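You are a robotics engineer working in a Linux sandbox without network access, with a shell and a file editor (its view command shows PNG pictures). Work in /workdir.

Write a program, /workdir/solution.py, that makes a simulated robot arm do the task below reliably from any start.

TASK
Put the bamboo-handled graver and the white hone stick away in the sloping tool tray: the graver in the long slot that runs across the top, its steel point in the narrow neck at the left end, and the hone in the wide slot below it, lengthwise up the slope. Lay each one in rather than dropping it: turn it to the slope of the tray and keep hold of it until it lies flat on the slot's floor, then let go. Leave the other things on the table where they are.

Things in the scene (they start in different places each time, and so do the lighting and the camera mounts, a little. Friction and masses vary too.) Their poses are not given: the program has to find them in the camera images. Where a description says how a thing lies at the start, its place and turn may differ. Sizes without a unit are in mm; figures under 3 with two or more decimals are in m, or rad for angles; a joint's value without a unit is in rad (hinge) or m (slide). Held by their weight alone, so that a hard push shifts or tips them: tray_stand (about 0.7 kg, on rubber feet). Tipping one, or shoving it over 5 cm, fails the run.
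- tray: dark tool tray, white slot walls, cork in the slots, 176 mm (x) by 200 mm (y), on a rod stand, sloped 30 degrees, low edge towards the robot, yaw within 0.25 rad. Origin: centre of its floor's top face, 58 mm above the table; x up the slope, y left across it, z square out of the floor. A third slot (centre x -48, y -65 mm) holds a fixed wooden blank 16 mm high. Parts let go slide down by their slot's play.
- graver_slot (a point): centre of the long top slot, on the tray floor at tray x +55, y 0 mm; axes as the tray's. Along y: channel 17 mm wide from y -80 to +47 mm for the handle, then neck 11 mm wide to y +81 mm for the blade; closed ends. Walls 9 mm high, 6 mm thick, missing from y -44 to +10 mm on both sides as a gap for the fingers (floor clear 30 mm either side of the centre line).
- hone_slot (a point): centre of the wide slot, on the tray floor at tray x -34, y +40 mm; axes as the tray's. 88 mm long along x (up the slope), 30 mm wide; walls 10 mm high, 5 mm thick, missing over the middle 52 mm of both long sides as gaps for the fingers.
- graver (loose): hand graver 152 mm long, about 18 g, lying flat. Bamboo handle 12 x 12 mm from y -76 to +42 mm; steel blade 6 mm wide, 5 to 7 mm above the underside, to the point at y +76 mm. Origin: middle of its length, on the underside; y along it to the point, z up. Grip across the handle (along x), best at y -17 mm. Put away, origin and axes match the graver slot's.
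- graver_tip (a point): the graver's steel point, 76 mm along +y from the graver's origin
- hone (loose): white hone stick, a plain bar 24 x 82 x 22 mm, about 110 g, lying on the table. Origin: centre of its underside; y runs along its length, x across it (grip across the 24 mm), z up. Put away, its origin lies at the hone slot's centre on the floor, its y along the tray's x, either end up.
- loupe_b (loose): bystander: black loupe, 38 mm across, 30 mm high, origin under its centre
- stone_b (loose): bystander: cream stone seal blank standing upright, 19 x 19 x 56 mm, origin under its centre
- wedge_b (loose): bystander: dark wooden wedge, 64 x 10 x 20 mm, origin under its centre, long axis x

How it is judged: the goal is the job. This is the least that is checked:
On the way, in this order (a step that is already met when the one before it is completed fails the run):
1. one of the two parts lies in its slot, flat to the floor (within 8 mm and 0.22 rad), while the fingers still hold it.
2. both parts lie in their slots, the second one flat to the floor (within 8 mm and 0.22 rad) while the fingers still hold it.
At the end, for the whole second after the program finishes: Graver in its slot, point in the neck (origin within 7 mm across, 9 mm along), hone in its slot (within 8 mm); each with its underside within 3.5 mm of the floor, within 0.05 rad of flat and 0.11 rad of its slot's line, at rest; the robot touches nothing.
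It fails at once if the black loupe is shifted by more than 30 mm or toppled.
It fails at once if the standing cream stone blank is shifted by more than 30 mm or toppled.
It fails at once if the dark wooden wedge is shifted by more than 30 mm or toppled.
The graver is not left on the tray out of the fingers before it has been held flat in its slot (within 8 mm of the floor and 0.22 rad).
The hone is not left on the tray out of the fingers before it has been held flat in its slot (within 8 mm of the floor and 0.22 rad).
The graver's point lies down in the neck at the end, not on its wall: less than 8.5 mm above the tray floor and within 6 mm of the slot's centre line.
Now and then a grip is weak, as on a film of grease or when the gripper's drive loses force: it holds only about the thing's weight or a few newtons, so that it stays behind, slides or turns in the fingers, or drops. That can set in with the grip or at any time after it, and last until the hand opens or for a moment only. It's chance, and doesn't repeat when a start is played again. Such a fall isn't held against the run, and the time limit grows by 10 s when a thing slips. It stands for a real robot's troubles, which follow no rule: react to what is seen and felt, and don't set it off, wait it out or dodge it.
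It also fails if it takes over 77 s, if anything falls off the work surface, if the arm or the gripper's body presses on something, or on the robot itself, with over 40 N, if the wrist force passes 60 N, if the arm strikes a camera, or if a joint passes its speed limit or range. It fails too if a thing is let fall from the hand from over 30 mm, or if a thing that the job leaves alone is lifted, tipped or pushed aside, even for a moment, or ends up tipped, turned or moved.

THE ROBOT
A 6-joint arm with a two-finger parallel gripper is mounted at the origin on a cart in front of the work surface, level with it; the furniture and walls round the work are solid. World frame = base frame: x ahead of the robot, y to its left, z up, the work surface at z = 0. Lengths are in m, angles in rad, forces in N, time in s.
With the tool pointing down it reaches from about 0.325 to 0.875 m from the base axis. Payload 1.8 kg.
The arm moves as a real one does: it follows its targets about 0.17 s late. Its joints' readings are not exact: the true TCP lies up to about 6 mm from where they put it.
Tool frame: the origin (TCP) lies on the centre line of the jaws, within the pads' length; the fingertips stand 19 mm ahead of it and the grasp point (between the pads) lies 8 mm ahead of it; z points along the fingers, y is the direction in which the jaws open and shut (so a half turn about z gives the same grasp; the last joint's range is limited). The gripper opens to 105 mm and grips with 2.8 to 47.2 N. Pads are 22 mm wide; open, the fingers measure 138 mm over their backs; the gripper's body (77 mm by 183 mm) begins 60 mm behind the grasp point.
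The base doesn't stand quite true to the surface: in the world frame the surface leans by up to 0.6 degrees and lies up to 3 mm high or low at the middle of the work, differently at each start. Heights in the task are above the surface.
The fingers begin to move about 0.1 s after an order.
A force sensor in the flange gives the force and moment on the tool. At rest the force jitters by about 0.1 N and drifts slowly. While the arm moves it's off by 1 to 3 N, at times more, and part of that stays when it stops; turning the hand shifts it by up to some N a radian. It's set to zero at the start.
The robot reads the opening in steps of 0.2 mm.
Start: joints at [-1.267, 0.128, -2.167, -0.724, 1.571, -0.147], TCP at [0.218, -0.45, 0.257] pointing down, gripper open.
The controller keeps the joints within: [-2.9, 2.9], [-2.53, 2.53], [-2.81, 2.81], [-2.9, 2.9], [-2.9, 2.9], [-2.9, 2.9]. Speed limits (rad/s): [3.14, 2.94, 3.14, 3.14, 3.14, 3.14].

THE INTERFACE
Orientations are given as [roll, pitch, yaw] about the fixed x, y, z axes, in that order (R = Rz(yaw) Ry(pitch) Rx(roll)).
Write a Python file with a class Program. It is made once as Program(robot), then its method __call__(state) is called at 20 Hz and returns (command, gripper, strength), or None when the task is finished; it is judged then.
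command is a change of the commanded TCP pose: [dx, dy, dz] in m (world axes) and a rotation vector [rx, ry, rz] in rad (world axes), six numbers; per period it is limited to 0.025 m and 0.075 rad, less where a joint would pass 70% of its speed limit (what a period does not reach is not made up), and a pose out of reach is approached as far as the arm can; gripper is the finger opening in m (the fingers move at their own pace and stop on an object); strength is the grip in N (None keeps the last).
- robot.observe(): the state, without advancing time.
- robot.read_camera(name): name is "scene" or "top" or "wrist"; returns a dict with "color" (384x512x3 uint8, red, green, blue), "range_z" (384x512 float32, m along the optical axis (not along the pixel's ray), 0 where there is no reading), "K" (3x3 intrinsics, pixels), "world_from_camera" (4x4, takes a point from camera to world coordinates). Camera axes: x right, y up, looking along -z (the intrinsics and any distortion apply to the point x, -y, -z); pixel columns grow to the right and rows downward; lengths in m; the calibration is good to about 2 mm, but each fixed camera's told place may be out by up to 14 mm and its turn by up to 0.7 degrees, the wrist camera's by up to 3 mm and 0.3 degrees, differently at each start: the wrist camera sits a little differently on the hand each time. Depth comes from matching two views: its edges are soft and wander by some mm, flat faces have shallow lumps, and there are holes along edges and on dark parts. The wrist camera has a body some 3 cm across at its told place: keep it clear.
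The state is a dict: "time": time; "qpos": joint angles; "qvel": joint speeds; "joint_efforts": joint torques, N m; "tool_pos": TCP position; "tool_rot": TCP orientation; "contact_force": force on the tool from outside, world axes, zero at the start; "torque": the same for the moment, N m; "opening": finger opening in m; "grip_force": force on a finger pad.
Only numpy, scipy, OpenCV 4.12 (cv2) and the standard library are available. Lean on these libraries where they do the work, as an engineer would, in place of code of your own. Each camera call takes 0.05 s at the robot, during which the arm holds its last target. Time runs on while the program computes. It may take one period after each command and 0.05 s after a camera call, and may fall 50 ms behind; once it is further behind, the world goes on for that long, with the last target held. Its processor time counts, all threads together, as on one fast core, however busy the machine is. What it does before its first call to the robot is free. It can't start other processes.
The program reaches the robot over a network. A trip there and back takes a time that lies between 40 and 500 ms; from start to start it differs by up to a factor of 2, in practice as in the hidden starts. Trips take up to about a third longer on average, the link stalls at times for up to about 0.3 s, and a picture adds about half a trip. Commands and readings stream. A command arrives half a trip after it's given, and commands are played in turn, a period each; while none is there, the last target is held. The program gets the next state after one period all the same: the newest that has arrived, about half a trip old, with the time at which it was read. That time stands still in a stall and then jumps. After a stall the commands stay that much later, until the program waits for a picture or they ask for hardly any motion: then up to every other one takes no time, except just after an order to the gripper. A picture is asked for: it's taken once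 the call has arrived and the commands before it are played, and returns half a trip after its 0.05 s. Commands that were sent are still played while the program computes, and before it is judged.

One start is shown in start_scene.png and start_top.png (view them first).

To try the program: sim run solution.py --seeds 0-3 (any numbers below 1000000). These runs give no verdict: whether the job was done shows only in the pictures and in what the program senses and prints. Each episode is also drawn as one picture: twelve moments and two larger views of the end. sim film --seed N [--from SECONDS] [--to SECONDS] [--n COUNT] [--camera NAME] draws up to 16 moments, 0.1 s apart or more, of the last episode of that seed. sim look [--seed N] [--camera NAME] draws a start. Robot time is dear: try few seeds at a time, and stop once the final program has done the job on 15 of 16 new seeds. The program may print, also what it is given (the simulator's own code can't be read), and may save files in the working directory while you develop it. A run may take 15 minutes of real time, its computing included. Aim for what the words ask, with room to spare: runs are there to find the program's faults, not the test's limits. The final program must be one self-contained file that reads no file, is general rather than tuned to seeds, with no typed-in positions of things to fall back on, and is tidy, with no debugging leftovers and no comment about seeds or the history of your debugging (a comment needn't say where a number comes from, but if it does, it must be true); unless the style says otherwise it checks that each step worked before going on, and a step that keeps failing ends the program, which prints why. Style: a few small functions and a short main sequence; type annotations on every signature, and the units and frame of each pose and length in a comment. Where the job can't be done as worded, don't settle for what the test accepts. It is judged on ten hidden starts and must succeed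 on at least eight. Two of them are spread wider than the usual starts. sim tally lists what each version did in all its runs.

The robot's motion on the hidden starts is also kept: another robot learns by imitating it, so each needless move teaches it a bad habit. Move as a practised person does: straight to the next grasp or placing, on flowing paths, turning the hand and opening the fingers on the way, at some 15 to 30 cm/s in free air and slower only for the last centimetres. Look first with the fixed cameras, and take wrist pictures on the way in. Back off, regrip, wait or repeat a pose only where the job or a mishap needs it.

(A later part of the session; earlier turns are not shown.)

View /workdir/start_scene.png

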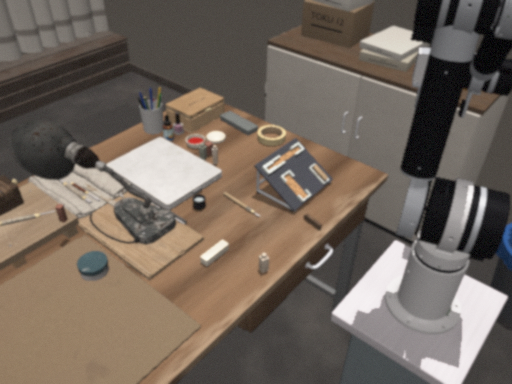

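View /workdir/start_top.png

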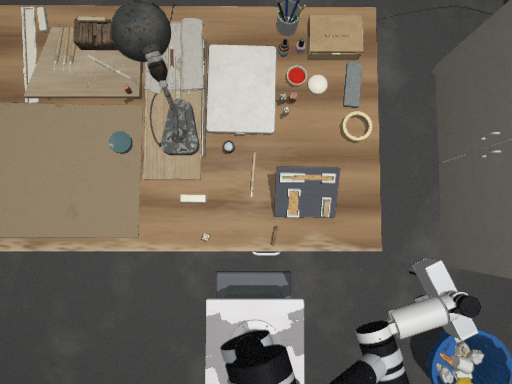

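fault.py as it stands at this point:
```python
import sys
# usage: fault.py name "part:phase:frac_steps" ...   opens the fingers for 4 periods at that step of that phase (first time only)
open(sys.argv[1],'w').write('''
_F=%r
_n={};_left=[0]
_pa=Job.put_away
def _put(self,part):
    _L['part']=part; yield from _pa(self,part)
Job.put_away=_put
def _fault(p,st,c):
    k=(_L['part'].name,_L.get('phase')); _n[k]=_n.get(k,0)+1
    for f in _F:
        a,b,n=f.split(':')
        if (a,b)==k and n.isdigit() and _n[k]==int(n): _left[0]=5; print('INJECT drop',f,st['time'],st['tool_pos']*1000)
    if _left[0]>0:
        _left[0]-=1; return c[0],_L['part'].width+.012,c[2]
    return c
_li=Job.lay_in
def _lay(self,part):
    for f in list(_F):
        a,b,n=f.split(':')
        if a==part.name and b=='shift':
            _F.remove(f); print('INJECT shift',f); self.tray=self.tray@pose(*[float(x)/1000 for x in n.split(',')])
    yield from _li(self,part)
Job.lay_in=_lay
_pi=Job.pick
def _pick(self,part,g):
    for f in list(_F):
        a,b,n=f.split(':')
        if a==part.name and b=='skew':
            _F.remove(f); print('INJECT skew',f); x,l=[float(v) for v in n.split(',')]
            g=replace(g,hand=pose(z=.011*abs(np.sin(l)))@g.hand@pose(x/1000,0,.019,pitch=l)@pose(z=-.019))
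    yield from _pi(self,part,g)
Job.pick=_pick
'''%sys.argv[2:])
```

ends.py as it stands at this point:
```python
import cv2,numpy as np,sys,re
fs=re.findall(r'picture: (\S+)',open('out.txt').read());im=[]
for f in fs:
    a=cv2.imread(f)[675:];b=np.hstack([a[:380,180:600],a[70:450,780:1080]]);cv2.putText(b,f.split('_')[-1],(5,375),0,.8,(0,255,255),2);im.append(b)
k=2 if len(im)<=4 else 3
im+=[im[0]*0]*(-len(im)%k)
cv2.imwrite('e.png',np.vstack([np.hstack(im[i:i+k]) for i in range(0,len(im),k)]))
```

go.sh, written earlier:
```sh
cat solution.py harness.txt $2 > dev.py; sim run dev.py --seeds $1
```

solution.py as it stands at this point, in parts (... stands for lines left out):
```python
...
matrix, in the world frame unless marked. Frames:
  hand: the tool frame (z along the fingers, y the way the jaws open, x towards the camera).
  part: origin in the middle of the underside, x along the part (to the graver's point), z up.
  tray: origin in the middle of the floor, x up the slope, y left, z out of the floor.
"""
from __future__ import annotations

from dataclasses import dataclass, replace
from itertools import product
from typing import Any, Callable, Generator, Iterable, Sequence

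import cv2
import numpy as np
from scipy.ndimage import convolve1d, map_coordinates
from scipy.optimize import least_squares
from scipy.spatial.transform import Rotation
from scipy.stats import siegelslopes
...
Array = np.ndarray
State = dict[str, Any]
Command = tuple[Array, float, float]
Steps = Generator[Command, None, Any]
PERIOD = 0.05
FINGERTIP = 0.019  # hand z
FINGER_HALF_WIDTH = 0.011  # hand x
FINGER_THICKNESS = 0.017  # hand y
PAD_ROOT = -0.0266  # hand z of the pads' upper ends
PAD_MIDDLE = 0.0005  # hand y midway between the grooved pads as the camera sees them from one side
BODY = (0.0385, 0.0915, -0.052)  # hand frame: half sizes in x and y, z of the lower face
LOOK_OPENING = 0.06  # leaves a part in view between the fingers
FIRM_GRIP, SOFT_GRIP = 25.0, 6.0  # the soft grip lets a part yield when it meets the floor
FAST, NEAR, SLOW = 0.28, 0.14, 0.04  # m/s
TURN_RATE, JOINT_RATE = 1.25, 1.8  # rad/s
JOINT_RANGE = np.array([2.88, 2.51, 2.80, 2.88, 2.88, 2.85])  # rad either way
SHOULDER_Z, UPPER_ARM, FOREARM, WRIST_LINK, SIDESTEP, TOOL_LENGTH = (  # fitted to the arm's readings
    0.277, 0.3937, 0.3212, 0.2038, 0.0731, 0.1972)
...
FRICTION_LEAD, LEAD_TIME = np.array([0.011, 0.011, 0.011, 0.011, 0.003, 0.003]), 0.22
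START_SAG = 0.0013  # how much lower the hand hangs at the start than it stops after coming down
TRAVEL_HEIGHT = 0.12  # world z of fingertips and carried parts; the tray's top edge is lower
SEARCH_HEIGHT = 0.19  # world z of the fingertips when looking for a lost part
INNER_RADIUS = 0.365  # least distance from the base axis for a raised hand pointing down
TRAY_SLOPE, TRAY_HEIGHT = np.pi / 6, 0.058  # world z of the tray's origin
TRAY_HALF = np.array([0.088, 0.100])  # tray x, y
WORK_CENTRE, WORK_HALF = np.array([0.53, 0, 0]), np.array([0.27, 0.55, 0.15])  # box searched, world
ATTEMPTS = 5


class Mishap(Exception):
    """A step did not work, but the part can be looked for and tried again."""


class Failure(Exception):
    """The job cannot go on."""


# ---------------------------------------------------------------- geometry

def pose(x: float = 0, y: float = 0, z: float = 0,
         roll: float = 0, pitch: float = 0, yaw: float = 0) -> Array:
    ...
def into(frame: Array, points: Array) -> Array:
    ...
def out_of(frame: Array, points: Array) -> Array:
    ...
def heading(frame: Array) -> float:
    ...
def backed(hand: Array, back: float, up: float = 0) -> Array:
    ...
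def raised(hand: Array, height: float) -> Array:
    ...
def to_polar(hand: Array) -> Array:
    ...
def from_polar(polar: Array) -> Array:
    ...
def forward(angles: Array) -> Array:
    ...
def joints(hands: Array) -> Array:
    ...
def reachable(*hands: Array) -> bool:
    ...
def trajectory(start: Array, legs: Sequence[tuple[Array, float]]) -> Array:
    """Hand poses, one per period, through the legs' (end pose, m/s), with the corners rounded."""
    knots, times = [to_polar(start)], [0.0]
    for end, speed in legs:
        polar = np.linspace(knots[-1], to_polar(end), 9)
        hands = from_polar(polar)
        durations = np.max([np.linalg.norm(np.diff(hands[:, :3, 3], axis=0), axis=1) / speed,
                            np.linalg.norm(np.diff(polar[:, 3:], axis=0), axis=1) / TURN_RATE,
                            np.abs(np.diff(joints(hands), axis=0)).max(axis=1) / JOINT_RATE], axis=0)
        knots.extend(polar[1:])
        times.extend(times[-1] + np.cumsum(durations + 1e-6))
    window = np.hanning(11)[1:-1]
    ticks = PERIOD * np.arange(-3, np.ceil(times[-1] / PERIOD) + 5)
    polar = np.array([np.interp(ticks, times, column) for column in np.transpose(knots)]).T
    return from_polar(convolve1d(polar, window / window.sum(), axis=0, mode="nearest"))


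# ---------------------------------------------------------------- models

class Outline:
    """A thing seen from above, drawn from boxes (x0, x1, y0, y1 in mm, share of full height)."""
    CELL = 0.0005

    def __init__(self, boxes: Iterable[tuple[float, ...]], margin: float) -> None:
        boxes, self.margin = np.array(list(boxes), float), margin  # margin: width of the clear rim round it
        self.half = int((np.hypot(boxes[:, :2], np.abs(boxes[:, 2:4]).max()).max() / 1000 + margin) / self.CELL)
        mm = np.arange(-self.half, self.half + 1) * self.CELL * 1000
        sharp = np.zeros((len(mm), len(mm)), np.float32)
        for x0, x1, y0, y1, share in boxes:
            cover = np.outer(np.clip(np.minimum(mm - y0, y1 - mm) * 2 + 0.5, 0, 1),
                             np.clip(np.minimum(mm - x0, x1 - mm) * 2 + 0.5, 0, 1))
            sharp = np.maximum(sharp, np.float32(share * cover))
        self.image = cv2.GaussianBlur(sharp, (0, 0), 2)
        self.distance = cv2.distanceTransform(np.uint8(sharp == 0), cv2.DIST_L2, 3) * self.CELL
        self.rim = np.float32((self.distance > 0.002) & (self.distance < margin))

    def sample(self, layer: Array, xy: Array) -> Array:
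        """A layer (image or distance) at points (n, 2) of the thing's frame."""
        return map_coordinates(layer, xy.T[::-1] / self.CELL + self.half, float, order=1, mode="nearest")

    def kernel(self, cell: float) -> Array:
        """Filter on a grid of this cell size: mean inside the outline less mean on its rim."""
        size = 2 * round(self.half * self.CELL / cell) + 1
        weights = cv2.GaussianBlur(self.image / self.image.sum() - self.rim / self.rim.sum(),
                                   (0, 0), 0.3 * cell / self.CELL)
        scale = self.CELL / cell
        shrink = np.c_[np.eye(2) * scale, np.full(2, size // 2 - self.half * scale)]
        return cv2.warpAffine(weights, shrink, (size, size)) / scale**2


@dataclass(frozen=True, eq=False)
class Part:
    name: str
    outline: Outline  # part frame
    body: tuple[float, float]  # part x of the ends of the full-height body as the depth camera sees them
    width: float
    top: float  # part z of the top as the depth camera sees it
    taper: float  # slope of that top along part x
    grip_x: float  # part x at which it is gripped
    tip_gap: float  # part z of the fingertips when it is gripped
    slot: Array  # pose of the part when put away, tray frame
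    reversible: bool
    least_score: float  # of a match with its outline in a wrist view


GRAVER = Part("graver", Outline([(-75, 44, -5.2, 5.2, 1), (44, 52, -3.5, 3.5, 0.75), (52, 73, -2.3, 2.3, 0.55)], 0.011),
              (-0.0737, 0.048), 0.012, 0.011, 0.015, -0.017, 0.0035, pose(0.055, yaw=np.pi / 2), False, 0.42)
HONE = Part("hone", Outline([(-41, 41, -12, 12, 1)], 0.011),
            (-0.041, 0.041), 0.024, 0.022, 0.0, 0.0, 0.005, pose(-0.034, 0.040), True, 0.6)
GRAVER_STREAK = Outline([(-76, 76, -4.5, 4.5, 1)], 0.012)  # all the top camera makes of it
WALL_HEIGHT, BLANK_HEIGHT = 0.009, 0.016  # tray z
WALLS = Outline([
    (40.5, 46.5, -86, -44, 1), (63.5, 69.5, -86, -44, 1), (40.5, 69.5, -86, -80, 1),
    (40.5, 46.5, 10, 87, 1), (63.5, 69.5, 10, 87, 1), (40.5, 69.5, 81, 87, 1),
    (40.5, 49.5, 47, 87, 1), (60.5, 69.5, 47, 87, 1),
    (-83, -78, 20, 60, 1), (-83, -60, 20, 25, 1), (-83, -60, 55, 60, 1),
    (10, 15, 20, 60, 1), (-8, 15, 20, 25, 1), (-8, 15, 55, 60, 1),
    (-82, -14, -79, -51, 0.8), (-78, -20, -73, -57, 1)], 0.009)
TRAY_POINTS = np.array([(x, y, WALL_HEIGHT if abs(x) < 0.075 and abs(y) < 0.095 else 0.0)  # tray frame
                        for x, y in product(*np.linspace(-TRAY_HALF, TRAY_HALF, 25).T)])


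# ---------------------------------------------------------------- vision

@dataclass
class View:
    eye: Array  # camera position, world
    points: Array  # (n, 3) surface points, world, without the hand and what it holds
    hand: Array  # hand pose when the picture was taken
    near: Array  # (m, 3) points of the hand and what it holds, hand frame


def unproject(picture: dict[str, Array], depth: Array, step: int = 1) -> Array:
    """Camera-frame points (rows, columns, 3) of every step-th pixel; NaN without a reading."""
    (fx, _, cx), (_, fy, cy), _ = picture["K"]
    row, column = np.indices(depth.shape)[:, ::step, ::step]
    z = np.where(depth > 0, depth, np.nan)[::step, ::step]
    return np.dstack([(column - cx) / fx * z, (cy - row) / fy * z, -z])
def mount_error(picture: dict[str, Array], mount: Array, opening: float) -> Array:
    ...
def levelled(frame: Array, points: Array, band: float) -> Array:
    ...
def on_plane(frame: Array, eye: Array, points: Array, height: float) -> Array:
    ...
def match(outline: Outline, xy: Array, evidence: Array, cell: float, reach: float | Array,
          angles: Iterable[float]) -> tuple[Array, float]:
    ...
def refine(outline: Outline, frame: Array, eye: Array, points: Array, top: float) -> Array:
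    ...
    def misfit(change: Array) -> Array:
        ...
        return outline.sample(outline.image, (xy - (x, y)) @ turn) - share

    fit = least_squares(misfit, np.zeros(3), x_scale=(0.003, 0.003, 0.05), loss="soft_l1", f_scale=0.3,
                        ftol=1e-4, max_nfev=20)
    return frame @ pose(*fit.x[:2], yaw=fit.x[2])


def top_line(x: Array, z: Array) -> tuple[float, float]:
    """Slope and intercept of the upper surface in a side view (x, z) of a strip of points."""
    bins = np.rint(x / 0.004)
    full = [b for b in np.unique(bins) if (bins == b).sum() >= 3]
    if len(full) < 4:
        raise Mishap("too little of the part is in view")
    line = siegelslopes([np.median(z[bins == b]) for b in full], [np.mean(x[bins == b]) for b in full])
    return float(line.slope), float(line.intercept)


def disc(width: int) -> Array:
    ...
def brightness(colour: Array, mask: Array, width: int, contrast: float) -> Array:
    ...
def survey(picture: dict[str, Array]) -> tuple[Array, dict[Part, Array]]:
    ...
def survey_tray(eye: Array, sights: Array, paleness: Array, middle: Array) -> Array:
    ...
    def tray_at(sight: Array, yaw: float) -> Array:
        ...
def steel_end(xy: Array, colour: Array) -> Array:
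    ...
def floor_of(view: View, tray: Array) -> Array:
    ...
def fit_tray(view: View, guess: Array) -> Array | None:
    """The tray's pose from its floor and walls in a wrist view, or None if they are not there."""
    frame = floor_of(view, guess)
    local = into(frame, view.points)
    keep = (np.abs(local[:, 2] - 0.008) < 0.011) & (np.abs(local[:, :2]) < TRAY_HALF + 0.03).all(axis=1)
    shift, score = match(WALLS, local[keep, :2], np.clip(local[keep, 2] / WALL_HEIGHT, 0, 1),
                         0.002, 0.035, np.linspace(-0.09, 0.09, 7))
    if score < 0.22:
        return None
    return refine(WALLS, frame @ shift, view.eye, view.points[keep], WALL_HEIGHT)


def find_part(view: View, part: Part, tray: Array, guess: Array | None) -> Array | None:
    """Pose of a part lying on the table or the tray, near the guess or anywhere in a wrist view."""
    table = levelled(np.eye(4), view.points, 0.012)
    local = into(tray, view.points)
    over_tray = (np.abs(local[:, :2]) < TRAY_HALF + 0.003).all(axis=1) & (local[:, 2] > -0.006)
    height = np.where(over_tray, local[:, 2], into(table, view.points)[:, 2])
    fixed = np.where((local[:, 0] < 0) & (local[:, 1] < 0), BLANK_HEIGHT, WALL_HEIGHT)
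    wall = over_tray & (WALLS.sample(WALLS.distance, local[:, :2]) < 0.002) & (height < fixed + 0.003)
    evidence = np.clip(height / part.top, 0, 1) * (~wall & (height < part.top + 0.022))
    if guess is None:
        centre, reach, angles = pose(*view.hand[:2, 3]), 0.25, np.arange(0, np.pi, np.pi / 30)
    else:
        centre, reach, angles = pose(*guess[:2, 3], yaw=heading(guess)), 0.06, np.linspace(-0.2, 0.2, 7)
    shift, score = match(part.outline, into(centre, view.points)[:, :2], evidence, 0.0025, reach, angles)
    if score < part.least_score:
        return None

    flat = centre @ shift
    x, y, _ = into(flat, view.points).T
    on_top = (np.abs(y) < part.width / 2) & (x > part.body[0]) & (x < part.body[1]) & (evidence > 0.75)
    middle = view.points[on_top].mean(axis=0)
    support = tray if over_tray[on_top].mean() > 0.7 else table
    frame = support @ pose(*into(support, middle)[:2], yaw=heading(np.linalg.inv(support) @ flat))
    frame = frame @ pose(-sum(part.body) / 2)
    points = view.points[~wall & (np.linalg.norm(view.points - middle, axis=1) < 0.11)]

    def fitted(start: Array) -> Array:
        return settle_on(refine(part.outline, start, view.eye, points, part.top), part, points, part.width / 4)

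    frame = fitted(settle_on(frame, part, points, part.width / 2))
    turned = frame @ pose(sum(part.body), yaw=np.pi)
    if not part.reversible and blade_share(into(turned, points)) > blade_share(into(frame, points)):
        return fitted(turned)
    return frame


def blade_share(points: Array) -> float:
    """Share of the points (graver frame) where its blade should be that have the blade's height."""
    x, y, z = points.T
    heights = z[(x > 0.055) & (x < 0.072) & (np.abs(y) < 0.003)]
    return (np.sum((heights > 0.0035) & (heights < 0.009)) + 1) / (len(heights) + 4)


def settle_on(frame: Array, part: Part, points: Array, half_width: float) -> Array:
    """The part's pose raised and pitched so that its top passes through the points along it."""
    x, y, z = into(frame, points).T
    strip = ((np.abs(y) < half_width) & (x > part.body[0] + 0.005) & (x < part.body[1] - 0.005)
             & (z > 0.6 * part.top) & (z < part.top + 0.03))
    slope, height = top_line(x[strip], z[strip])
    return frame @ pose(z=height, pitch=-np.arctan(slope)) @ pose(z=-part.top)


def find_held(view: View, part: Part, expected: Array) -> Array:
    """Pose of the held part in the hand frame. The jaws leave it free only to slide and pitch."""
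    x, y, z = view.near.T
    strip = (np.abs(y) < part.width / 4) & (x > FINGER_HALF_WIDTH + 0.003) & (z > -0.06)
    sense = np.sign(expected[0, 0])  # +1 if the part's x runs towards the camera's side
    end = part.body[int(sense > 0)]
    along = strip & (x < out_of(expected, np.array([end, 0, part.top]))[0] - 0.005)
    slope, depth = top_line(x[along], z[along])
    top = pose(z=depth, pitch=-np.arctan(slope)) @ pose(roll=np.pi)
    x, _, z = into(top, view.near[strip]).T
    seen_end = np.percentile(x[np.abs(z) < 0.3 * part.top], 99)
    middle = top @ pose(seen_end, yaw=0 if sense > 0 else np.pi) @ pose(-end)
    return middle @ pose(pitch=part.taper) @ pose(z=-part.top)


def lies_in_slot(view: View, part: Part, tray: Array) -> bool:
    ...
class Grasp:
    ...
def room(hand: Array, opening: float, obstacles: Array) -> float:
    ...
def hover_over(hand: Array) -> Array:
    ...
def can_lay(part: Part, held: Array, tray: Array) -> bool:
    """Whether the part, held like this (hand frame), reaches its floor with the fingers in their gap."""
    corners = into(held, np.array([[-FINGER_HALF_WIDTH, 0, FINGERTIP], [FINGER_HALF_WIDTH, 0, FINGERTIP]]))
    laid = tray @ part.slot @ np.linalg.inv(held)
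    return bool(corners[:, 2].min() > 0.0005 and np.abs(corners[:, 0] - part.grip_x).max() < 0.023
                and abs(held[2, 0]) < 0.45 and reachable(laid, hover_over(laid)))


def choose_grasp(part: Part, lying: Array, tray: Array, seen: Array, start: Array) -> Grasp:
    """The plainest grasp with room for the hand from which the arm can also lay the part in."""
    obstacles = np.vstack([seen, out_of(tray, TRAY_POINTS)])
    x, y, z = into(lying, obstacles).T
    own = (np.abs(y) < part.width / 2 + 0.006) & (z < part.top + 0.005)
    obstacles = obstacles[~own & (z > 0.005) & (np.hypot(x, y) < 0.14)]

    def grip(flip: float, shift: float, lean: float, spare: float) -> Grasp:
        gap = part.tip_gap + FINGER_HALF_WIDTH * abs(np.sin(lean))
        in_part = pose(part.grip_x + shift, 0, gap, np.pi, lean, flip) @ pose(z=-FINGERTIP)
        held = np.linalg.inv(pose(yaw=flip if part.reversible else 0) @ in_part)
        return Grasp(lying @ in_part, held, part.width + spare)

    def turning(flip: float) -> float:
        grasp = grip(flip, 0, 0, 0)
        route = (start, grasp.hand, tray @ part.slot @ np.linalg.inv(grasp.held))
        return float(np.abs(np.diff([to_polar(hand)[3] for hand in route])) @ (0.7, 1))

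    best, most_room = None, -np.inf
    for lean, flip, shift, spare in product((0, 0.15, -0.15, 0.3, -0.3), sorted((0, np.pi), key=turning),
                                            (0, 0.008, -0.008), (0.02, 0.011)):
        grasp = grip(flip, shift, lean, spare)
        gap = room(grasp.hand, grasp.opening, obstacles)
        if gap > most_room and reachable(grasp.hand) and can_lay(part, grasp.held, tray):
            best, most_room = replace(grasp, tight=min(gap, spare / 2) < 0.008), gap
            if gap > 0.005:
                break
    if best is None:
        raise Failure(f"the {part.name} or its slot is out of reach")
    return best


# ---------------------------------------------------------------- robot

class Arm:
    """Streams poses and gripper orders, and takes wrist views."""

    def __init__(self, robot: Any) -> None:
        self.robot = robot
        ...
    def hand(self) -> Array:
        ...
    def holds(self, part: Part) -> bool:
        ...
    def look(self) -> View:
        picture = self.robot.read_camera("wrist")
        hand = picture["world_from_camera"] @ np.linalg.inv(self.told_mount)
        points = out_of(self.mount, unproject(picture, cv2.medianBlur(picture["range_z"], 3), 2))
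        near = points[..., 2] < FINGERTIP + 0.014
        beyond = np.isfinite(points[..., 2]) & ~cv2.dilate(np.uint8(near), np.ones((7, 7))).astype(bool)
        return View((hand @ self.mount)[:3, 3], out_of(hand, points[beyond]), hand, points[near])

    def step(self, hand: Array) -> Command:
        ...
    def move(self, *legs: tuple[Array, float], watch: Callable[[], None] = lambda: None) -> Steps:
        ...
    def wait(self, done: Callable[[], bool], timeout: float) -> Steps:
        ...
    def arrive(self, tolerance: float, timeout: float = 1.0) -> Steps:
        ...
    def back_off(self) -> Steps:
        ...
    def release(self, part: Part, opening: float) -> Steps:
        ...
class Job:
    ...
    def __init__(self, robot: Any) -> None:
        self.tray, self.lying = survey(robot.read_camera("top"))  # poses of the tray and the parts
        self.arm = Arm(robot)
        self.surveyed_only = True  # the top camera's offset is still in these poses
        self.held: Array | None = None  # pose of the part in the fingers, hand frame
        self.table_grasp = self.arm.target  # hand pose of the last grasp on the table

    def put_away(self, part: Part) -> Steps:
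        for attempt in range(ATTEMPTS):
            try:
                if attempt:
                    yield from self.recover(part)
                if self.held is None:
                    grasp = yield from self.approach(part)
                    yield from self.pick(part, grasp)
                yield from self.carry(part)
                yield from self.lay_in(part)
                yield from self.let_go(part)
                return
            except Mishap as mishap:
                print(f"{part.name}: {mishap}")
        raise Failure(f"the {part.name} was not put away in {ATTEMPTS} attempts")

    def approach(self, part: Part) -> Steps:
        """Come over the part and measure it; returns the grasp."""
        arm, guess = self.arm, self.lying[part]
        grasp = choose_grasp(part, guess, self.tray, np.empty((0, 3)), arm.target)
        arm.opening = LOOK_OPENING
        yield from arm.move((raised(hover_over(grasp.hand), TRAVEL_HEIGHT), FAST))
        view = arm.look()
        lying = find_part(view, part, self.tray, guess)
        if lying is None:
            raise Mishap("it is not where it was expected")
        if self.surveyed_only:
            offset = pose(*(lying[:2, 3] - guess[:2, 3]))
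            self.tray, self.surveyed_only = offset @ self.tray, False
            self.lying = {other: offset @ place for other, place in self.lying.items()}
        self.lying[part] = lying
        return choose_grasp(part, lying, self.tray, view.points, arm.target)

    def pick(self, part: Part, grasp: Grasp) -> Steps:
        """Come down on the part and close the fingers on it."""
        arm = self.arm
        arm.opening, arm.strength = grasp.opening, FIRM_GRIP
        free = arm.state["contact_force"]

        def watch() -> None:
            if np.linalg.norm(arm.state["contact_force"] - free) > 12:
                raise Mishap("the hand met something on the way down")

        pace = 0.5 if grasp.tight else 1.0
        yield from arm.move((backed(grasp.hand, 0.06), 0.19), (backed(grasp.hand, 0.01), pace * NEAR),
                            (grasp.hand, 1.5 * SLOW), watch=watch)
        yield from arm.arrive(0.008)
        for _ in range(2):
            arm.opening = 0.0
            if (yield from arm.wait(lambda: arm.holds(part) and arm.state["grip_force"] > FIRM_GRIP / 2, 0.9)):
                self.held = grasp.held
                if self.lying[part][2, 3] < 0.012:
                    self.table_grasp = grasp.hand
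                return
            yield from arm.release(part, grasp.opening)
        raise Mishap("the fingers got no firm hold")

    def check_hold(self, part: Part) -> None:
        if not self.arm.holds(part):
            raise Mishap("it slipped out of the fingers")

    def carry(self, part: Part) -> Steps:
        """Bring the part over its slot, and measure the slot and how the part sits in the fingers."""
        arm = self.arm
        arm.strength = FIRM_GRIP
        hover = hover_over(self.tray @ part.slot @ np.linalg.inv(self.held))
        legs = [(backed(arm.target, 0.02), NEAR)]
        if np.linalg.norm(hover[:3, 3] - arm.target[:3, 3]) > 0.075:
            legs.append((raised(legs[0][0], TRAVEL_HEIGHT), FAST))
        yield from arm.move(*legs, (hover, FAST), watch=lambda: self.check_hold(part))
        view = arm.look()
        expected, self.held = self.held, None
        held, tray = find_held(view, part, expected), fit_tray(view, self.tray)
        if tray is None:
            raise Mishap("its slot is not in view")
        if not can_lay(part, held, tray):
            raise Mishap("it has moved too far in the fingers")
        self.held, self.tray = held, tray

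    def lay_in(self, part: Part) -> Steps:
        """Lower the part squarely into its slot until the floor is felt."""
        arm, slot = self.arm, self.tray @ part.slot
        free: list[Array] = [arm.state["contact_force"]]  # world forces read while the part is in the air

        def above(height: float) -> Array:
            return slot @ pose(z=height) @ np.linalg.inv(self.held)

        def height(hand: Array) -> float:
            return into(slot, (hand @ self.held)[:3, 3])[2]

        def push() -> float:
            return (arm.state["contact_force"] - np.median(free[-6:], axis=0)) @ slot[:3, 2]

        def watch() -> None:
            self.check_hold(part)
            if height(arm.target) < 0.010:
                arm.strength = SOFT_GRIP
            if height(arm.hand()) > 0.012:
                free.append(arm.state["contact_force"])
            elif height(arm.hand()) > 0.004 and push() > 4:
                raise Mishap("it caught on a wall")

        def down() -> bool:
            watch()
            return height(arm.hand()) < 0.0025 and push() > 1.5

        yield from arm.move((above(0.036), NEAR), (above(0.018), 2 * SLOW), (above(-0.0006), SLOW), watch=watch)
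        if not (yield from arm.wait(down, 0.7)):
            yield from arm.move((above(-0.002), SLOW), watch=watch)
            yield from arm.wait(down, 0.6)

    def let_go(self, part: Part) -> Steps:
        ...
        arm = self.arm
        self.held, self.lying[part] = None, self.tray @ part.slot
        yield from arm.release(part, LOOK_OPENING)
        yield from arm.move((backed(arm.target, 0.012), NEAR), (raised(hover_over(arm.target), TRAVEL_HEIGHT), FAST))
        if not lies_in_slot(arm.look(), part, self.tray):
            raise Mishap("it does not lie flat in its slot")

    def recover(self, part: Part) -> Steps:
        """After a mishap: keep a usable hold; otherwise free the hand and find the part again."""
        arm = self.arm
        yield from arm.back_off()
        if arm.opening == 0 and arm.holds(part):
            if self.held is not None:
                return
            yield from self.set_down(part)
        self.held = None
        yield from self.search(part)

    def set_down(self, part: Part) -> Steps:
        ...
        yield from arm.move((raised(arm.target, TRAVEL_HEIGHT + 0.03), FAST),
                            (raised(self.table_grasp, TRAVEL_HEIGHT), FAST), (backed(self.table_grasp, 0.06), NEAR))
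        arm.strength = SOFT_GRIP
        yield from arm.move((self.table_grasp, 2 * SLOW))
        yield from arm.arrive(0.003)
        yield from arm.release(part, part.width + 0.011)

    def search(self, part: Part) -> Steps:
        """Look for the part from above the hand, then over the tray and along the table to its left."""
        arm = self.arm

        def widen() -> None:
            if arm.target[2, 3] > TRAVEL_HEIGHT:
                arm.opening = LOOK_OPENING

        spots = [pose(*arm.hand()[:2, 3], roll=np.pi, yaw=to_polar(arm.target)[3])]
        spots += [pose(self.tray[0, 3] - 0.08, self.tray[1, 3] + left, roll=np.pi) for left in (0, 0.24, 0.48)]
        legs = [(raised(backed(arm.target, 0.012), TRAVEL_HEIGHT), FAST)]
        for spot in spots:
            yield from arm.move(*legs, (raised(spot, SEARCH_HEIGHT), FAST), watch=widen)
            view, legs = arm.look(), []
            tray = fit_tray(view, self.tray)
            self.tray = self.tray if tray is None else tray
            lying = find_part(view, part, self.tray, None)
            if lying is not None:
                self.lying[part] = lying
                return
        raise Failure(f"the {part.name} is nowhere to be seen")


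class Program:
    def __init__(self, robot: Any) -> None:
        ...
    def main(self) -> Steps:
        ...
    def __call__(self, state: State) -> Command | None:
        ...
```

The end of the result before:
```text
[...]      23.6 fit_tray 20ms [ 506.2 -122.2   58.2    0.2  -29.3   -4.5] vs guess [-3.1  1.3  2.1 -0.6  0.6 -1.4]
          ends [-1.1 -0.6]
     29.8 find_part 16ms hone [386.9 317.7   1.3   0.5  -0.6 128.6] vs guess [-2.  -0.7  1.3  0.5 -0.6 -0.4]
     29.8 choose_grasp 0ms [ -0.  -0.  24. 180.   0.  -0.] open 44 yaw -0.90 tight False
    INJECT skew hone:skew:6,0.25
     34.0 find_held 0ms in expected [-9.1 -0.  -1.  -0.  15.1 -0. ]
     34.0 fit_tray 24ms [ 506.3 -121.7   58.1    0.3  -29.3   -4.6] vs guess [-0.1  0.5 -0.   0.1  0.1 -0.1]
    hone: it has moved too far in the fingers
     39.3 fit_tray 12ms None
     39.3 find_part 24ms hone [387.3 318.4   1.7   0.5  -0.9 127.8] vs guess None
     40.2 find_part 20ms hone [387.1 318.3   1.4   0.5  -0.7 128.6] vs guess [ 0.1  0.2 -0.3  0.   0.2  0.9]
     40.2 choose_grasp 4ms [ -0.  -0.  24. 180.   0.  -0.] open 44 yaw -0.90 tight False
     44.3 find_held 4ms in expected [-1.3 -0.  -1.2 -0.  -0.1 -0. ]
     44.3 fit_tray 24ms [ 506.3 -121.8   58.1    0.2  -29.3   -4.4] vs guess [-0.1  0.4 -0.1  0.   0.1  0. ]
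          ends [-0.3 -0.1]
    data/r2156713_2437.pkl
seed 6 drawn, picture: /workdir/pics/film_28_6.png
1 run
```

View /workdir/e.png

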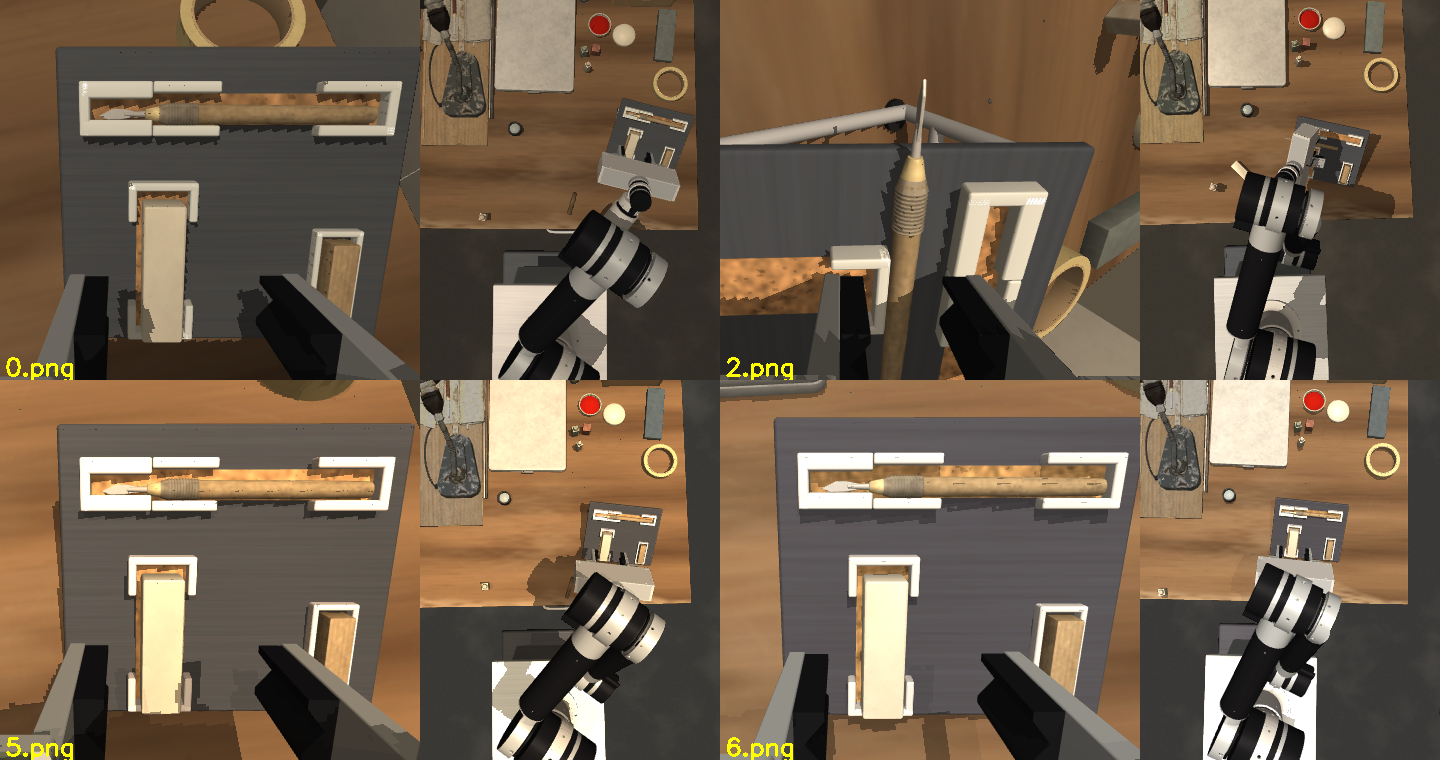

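```bash
cd /workdir; python3 - <<'E'
s=open('solution.py').read()
a=s.index("TRAY_POINTS = ");b=s.index("# ---------------------------------------------------------------- vision")
s=s[:a]+'''FLOOR_POINTS = np.array([(x, y, 0) for x, y in product(*np.linspace(-TRAY_HALF, TRAY_HALF, 25).T)])  # tray frame
WALL_POINTS = WALLS.points(0.002, WALL_HEIGHT)  # tray frame


'''+s[b:]
s=s.replace('''    def kernel(self''','''    def points(self, spacing: float, z: float) -> Array:
        """Points (n, 3) that fill the outline at this z of the thing's frame."""
        step = round(spacing / self.CELL)
        xy = (np.argwhere(self.image[::step, ::step] > 0.4)[:, ::-1] * step - self.half) * self.CELL
        return np.c_[xy, np.full(len(xy), z)]

    def kernel(self''')
s=s.replace("False, 0.42)","False, 0.48)").replace("< FINGERTIP + 0.014","< FINGERTIP + 0.029")
s=s.replace("(np.abs(y) < 0.003)]","(np.abs(y) < 0.003) & (z > -0.015)]")
a=s.index("@dataclass\nclass Grasp");b=s.index("def room(")
s=s[:a]+'''@dataclass
class Grasp:
    hand: Array  # hand pose at the part
    held: Array  # pose of the part, hand frame
    opening: float
    room: float  # least gap between the hand and other things


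'''+s[b:]
a=s.index("def choose_grasp(");b=s.index("# ---------------------------------------------------------------- robot")
s=s[:a]+'''def grips(part: Part) -> list[tuple[float, float, float]]:
    """Ways to hold a part, plainest first: the hand's lean, and part x and z of the fingertips."""
    heights = sorted({part.tip_gap, max(part.tip_gap, part.top - 0.01)})
    usual = product((0, 0.15, -0.15, 0.3, -0.3), part.grip_x + np.array([0, 0.008, -0.008]), heights)
    anywhere = sorted(np.arange(part.body[0] + 0.012, part.body[1] - 0.012, 0.008), key=lambda x: abs(x - part.grip_x))
    return [*usual, *product([0], anywhere, heights)]


def choose_grasp(part: Part, lying: Array, tray: Array, seen: Array, start: Array) -> Grasp:
    """The plainest grasp that has room among the seen points and the tray, or else the roomiest.

    Of the two ways round, it prefers the one that turns the hand least from start to the slot.
    """
    _, y, z = into(lying, seen).T
    others = seen[(np.abs(y) > part.width / 2 + 0.006) | (z > part.top + 0.005)]
    obstacles = np.vstack([others, out_of(tray, FLOOR_POINTS), out_of(tray, WALL_POINTS)])
    x, y, z = into(lying, obstacles).T
    obstacles = obstacles[(z > 0.005) & (np.hypot(x, y) < 0.16)]

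    def poses(flip: float, lean: float, x: float, z: float) -> tuple[Array, Array]:
        in_part = pose(x, 0, z + FINGER_HALF_WIDTH * abs(np.sin(lean)), np.pi, lean, flip) @ pose(z=-FINGERTIP)
        return lying @ in_part, np.linalg.inv(pose(yaw=flip if part.reversible else 0) @ in_part)

    def turning(flip: float) -> float:
        hand, held = poses(flip, 0, part.grip_x, part.tip_gap)
        yaws = [to_polar(stop)[3] for stop in (start, hand, tray @ part.slot @ np.linalg.inv(held))]
        return float(np.abs(np.diff(yaws)) @ (0.6, 1))

    grasps = []
    for grip, flip, spare in product(grips(part), sorted((0, np.pi), key=turning), (0.02, 0.011)):
        hand, held = poses(flip, *grip)
        off_centre = abs(grip[1] - part.grip_x) > 0.012
        if reachable(hand) and (off_centre or can_lay(part, held, tray)):
            grasps.append(Grasp(hand, held, part.width + spare, room(hand, part.width + spare, obstacles)))
            if grasps[-1].room > 0.005:
                break
    if not grasps:
        raise Failure(f"the {part.name} is out of reach")
    return max(grasps, key=lambda grasp: grasp.room)


'''+s[b:]
s=s.replace("import dataclass, replace","import dataclass")
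s=s.replace("        pace = 0.5 if grasp.tight else 1.0\n","        pace = 1.0 if min(grasp.room, (grasp.opening - part.width) / 2) > 0.008 else 0.5\n")
s=s.replace('''        return choose_grasp(part, lying, self.tray, view.points, arm.target)
''','''        grasp = choose_grasp(part, lying, self.tray, view.points, arm.target)
        if grasp.room < -0.002:
            raise Mishap("there is no room for the fingers")
        return grasp
''')
s=s.replace('''                self.held = grasp.held
                if self.lying[part][2, 3] < 0.012:
                    self.table_grasp = grasp.hand
                return
''','''                self.held = grasp.held
                return
''')
s=s.replace("        self.table_grasp = self.arm.target  # hand pose of the last grasp on the table\n","        self.first_grasp: dict[Part, Grasp] = {}  # where each part was picked off the table\n")
s=s.replace('''                    grasp = yield from self.approach(part)
                    yield from self.pick(part, grasp)
''','''                    grasp = yield from self.approach(part)
                    yield from self.pick(part, grasp)
                    self.check_grasp(part)
''')
s=s.replace('''        return grasp

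    def pick''','''        self.first_grasp.setdefault(part, grasp)
        return grasp

    def pick''')
s=s.replace('''    def check_hold(''','''    def check_grasp(self, part: Part) -> None:
        """A part gripped off centre, or whose ends were told apart only on the tray, goes by the table."""
        lying = self.lying[part]
        in_slot = np.linalg.inv(self.tray @ part.slot) @ lying
        ends_sure = part.reversible or lying[2, 3] < 0.012 or (np.linalg.norm(in_slot[:3, 3]) < 0.012 and in_slot[0, 0] > 0.98)
        if not (ends_sure and can_lay(part, self.held, self.tray)):
            raise Regrip("it cannot be laid in from this grasp")

    def check_hold(''')
s=s.replace('''class Failure(''','''class Regrip(Mishap):
    """The part is in the fingers, but must be put down and gripped afresh."""


class Failure(''')
a=s.index("        expected, self.held = self.held, None");b=s.index("    def lay_in")
s=s[:a]+'''        held, tray = find_held(view, part, self.held), fit_tray(view, self.tray)
        if tray is None:
            raise Mishap("its slot is not in view")
        self.tray = tray
        if held is None or not can_lay(part, held, tray):
            raise Regrip("it has moved too far in the fingers")
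        self.held = held

'''+s[b:]
s=s.replace("def find_held(view: View, part: Part, expected: Array) -> Array:","def find_held(view: View, part: Part, expected: Array) -> Array | None:")
s=s.replace('''    slope, depth = top_line(x[along], z[along])
''','''    line = top_line(x[along], z[along])
    if line is None:
        return None
    slope, depth = line
''')
s=s.replace("def top_line(x: Array, z: Array) -> tuple[float, float]:","def top_line(x: Array, z: Array) -> tuple[float, float] | None:").replace('''        raise Mishap("too little of the part is in view")
    line = sieg''','''        return None
    line = sieg''')
s=s.replace('''    slope, height = top_line(x[strip], z[strip])
''','''    line = top_line(x[strip], z[strip])
    if line is None:
        raise Mishap("too little of it is in view")
    slope, height = line
''')
a=s.index("    def put_away");b=s.index("    def approach")
s=s[:a]+'''    def put_away(self, part: Part) -> Steps:
        """Pick the part up and lay it in its slot, trying again after a mishap."""
        trouble = None
        for _ in range(ATTEMPTS):
            try:
                if trouble:
                    yield from self.recover(part, trouble)
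                if self.held is None:
                    grasp = yield from self.approach(part)
                    yield from self.pick(part, grasp)
                    self.check_grasp(part)
                yield from self.carry(part)
                yield from self.lay_in(part)
                yield from self.let_go(part)
                return
            except Mishap as mishap:
                print(f"{part.name}: {mishap}")
                trouble = mishap
        raise Failure(f"the {part.name} was not put away in {ATTEMPTS} attempts")

'''+s[b:]
a=s.index("    def recover");b=s.index("    def search")
s=s[:a]+'''    def recover(self, part: Part, mishap: Mishap) -> Steps:
        """After a mishap: keep a usable hold; otherwise free the hand and find the part again."""
        yield from self.arm.back_off()
        if self.held is not None and self.arm.holds(part):
            if not isinstance(mishap, Regrip):
                return
            yield from self.set_down(part)
        self.held = None
        yield from self.search(part)

    def set_down(self, part: Part) -> Steps:
        """Put the part back where it first lay; the table turns it flat in the soft grip."""
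        arm, first = self.arm, self.first_grasp[part]
        down = first.hand @ first.held @ np.linalg.inv(self.held)
        yield from arm.move((raised(backed(arm.target, 0.02), TRAVEL_HEIGHT + 0.02), FAST),
                            (raised(down, TRAVEL_HEIGHT + 0.02), FAST), (backed(down, 0.06), NEAR))
        arm.strength = SOFT_GRIP
        yield from arm.move((down, 2 * SLOW))
        yield from arm.arrive(0.003)
        yield from arm.release(part, part.width + 0.011)

'''+s[b:]
s=s.replace("ATTEMPTS = 5","ATTEMPTS = 6")
open('solution.py','w').write(s)
h=open('harness.txt').read().replace("tight {r.tight}","room {r.room*1000:.0f}").replace("import pickle as _pk","from dataclasses import replace\nimport pickle as _pk")
open('harness.txt','w').write(h)
E
python3 fault.py fa.txt graver:carry:42 hone:lay_in:8; bash go.sh 2 fa.txt > o1.txt
python3 fault.py fa.txt graver:lay_in:14 hone:carry:40; bash go.sh 8 fa.txt > o2.txt
cat o1.txt o2.txt | tee out.txt; python3 ends.py
```

View /workdir/e.png

```text
seed 2: ran (45.16 s, 0.3 s of it while the program computed)
  peaks (forces smoothed over 0.04 s; joint_speed as a share of its limit): {'wrist_N': 12.03, 'joint_speed': 0.58}
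  printed:
      3.8 find_part 25ms graver [343.4 250.7  -2.6   0.3  -0.8 103.7] vs guess [-3.7 14.1 -2.6  0.3 -0.8 -1.3]
      3.8 choose_grasp 4ms [-17.    0.   22.5 180.    0.  180. ] open 32 yaw -1.33 room 44
    INJECT drop graver:carry:42 7.8083 [484.2 -21.7 151.5]
    graver: it slipped out of the fingers
      9.3 fit_tray 23ms [ 481.4 -162.4   53.     0.7  -29.6  -12.3] vs guess [-3.3  5.5 -3.9  0.3  0.4 -0.7]
      9.3 find_part 47ms graver [ 509.7 -118.8   63.   -29.6   -1.2   77.9] vs guess None
     10.8 find_part 23ms graver [ 509.2 -119.2   63.6  -29.6   -0.9   78.3] vs guess [-0.5  0.   0.7 -0.   0.   0.5]
     10.8 choose_grasp 83ms [-61.7   0.   22.5 180.    0.  180. ] open 32 yaw -1.78 room 13
    graver: it cannot be laid in from this grasp
     18.0 fit_tray 12ms None
     18.0 find_part 47ms graver [341.  252.9  -3.1   0.3  -0.8 104. ] vs guess None
     19.0 find_part 24ms graver [341.2 251.8  -2.8   0.3  -0.8 103.9] vs guess [-1.1  0.1  0.3  0.   0.  -0.1]
     19.0 choose_grasp 4ms [-17.    0.   22.5 180.    0.  180. ] open 32 yaw -1.33 room 45
     23.6 find_held 4ms in expected [-1.3 -0.   0.1  0.   0.6 -0. ]
     23.6 fit_tray 20ms [ 481.6 -162.4   53.7    0.8  -29.6  -12.1] vs guess [ 0.4  0.   0.5  0.2 -0.   0.1]
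          ends [-1.2 -0.5]
     29.1 find_part 20ms hone [444.3  66.9  -3.4   0.3  -0.1  43.9] vs guess [ 0.7  2.3 -3.4  0.3 -0.1  1.9]
     29.1 choose_grasp 7ms [   0.   -0.   24. -180.    0.    0.] open 44 yaw 0.77 room 20
     33.0 find_held 0ms in expected [ 0.2 -0.   0.2 -0.   0.  -0. ]
     33.0 fit_tray 27ms [ 481.8 -162.7   53.9    0.5  -29.8  -12.1] vs guess [ 0.4 -0.2  0.  -0.2 -0.2  0. ]
    INJECT drop hone:lay_in:8 33.775 [ 422.2 -108.9  110.7]
    hone: it slipped out of the fingers
     35.7 fit_tray 24ms [ 482.  -162.9   53.2    0.5  -29.8  -12.1] vs guess [-0.1 -0.2 -0.7 -0.   0.   0. ]
     35.7 find_part 31ms hone [ 367.7 -104.3   -4.6   -0.4   -0.   170.9] vs guess None
     36.8 find_part 20ms hone [ 367.1 -104.1   -4.2   -0.4   -0.2  171.9] vs guess [ 0.7 -0.1  0.3 -0.  -0.2  1. ]
     36.8 choose_grasp 12ms [ -0.  -0.  31. 180.   0.  -0.] open 35 yaw -0.14 room 5
     40.8 find_held 4ms in expected [ 1.1 -0.  -0.  -0.  -0.1 -0. ]
     40.8 fit_tray 20ms [ 481.9 -162.6   53.9    0.5  -29.8  -12. ] vs guess [ 0.1  0.2  0.7  0.  -0.   0.1]
          ends [ 0.  -0.1]
    data/r2157863_2491.pkl
seed 2 drawn, picture: /workdir/pics/film_29_2.png
1 run
seed 8: ran (32.65 s, 0.15 s of it while the program computed)
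  peaks (forces smoothed over 0.04 s; joint_speed as a share of its limit): {'wrist_N': 11.63, 'joint_speed': 0.58}
  printed:
      3.1 find_part 24ms graver [436.5  96.7  -4.4   0.7  -0.4  95.7] vs guess [10.   2.5 -4.4  0.7 -0.4 -0.3]
      3.1 choose_grasp 4ms [-17.    0.   22.5 180.    0.  180. ] open 32 yaw -1.47 room 44
      6.9 find_held 4ms in expected [ 0.4 -0.   1.2  0.   0.  -0. ]
      6.9 fit_tray 20ms [ 495.5 -161.1   54.8    0.4  -29.5    5.9] vs guess [-1.   0.3 -3.   0.5  0.5  0.2]
    INJECT drop graver:lay_in:14 7.8 [ 515.2 -177.9  134.4]
    graver: it slipped out of the fingers
      9.3 fit_tray 24ms [ 495.5 -160.7   54.4    0.3  -29.4    6. ] vs guess [-0.2  0.4 -0.5 -0.1  0.1  0. ]
      9.3 find_part 42ms graver [ 541.4 -156.1   79.4  -29.4   -0.6   96. ] vs guess None
     10.5 find_part 24ms graver [ 541.4 -156.9   80.1  -29.4   -0.8   96.2] vs guess [-0.8 -0.3  0.7  0.  -0.3  0. ]
     10.5 choose_grasp 8ms [-17.    0.   22.5 180.    0.  180. ] open 32 yaw -1.47 room 14
     12.9 find_held 0ms in expected [ 0.8 -0.   0.5  0.   0.3 -0. ]
     12.9 fit_tray 20ms [ 494.1 -161.    55.1    0.5  -29.4    5.5] vs guess [-0.9 -0.2  1.4  0.  -0.1 -0.4]
          ends [-1.4 -0.4]
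     18.1 find_part 20ms hone [382.1 287.2  -4.   -0.3   0.5  -0.9] vs guess [-0.4 -4.5 -4.  -0.3  0.5 -0.9]
     18.1 choose_grasp 4ms [   0.   -0.   24. -180.    0.    0.] open 44 yaw -0.02 room 20
    INJECT drop hone:carry:40 21.975 [455.4  67.7 126.4]
    hone: it slipped out of the fingers
     23.8 fit_tray 20ms [ 494.1 -162.2   54.6    0.   -29.4    5.9] vs guess [-0.3 -1.2 -0.4 -0.2  0.   0.4]
     23.8 find_part 28ms hone [368.2 -50.6  -2.    0.1   0.5  18.7] vs guess None
     24.9 find_part 20ms hone [368.8 -51.1  -1.4   0.1   0.2  19.3] vs guess [ 0.3 -0.7  0.6 -0.  -0.3  0.6]
     24.9 choose_grasp 4ms [   0.   -0.   24. -180.    0.    0.] open 44 yaw 0.34 room 12
     28.4 find_held 4ms in expected [ 1.  -0.   1.  -0.   0.7 -0. ]
     28.4 fit_tray 24ms [ 494.6 -161.4   55.6    0.1  -29.6    5.9] vs guess [ 1.   0.7  0.5  0.  -0.2 -0.1]
          ends [1.5 1.4]
    data/r2158172_2516.pkl
seed 8 drawn, picture: /workdir/pics/film_30_8.png
1 run
```

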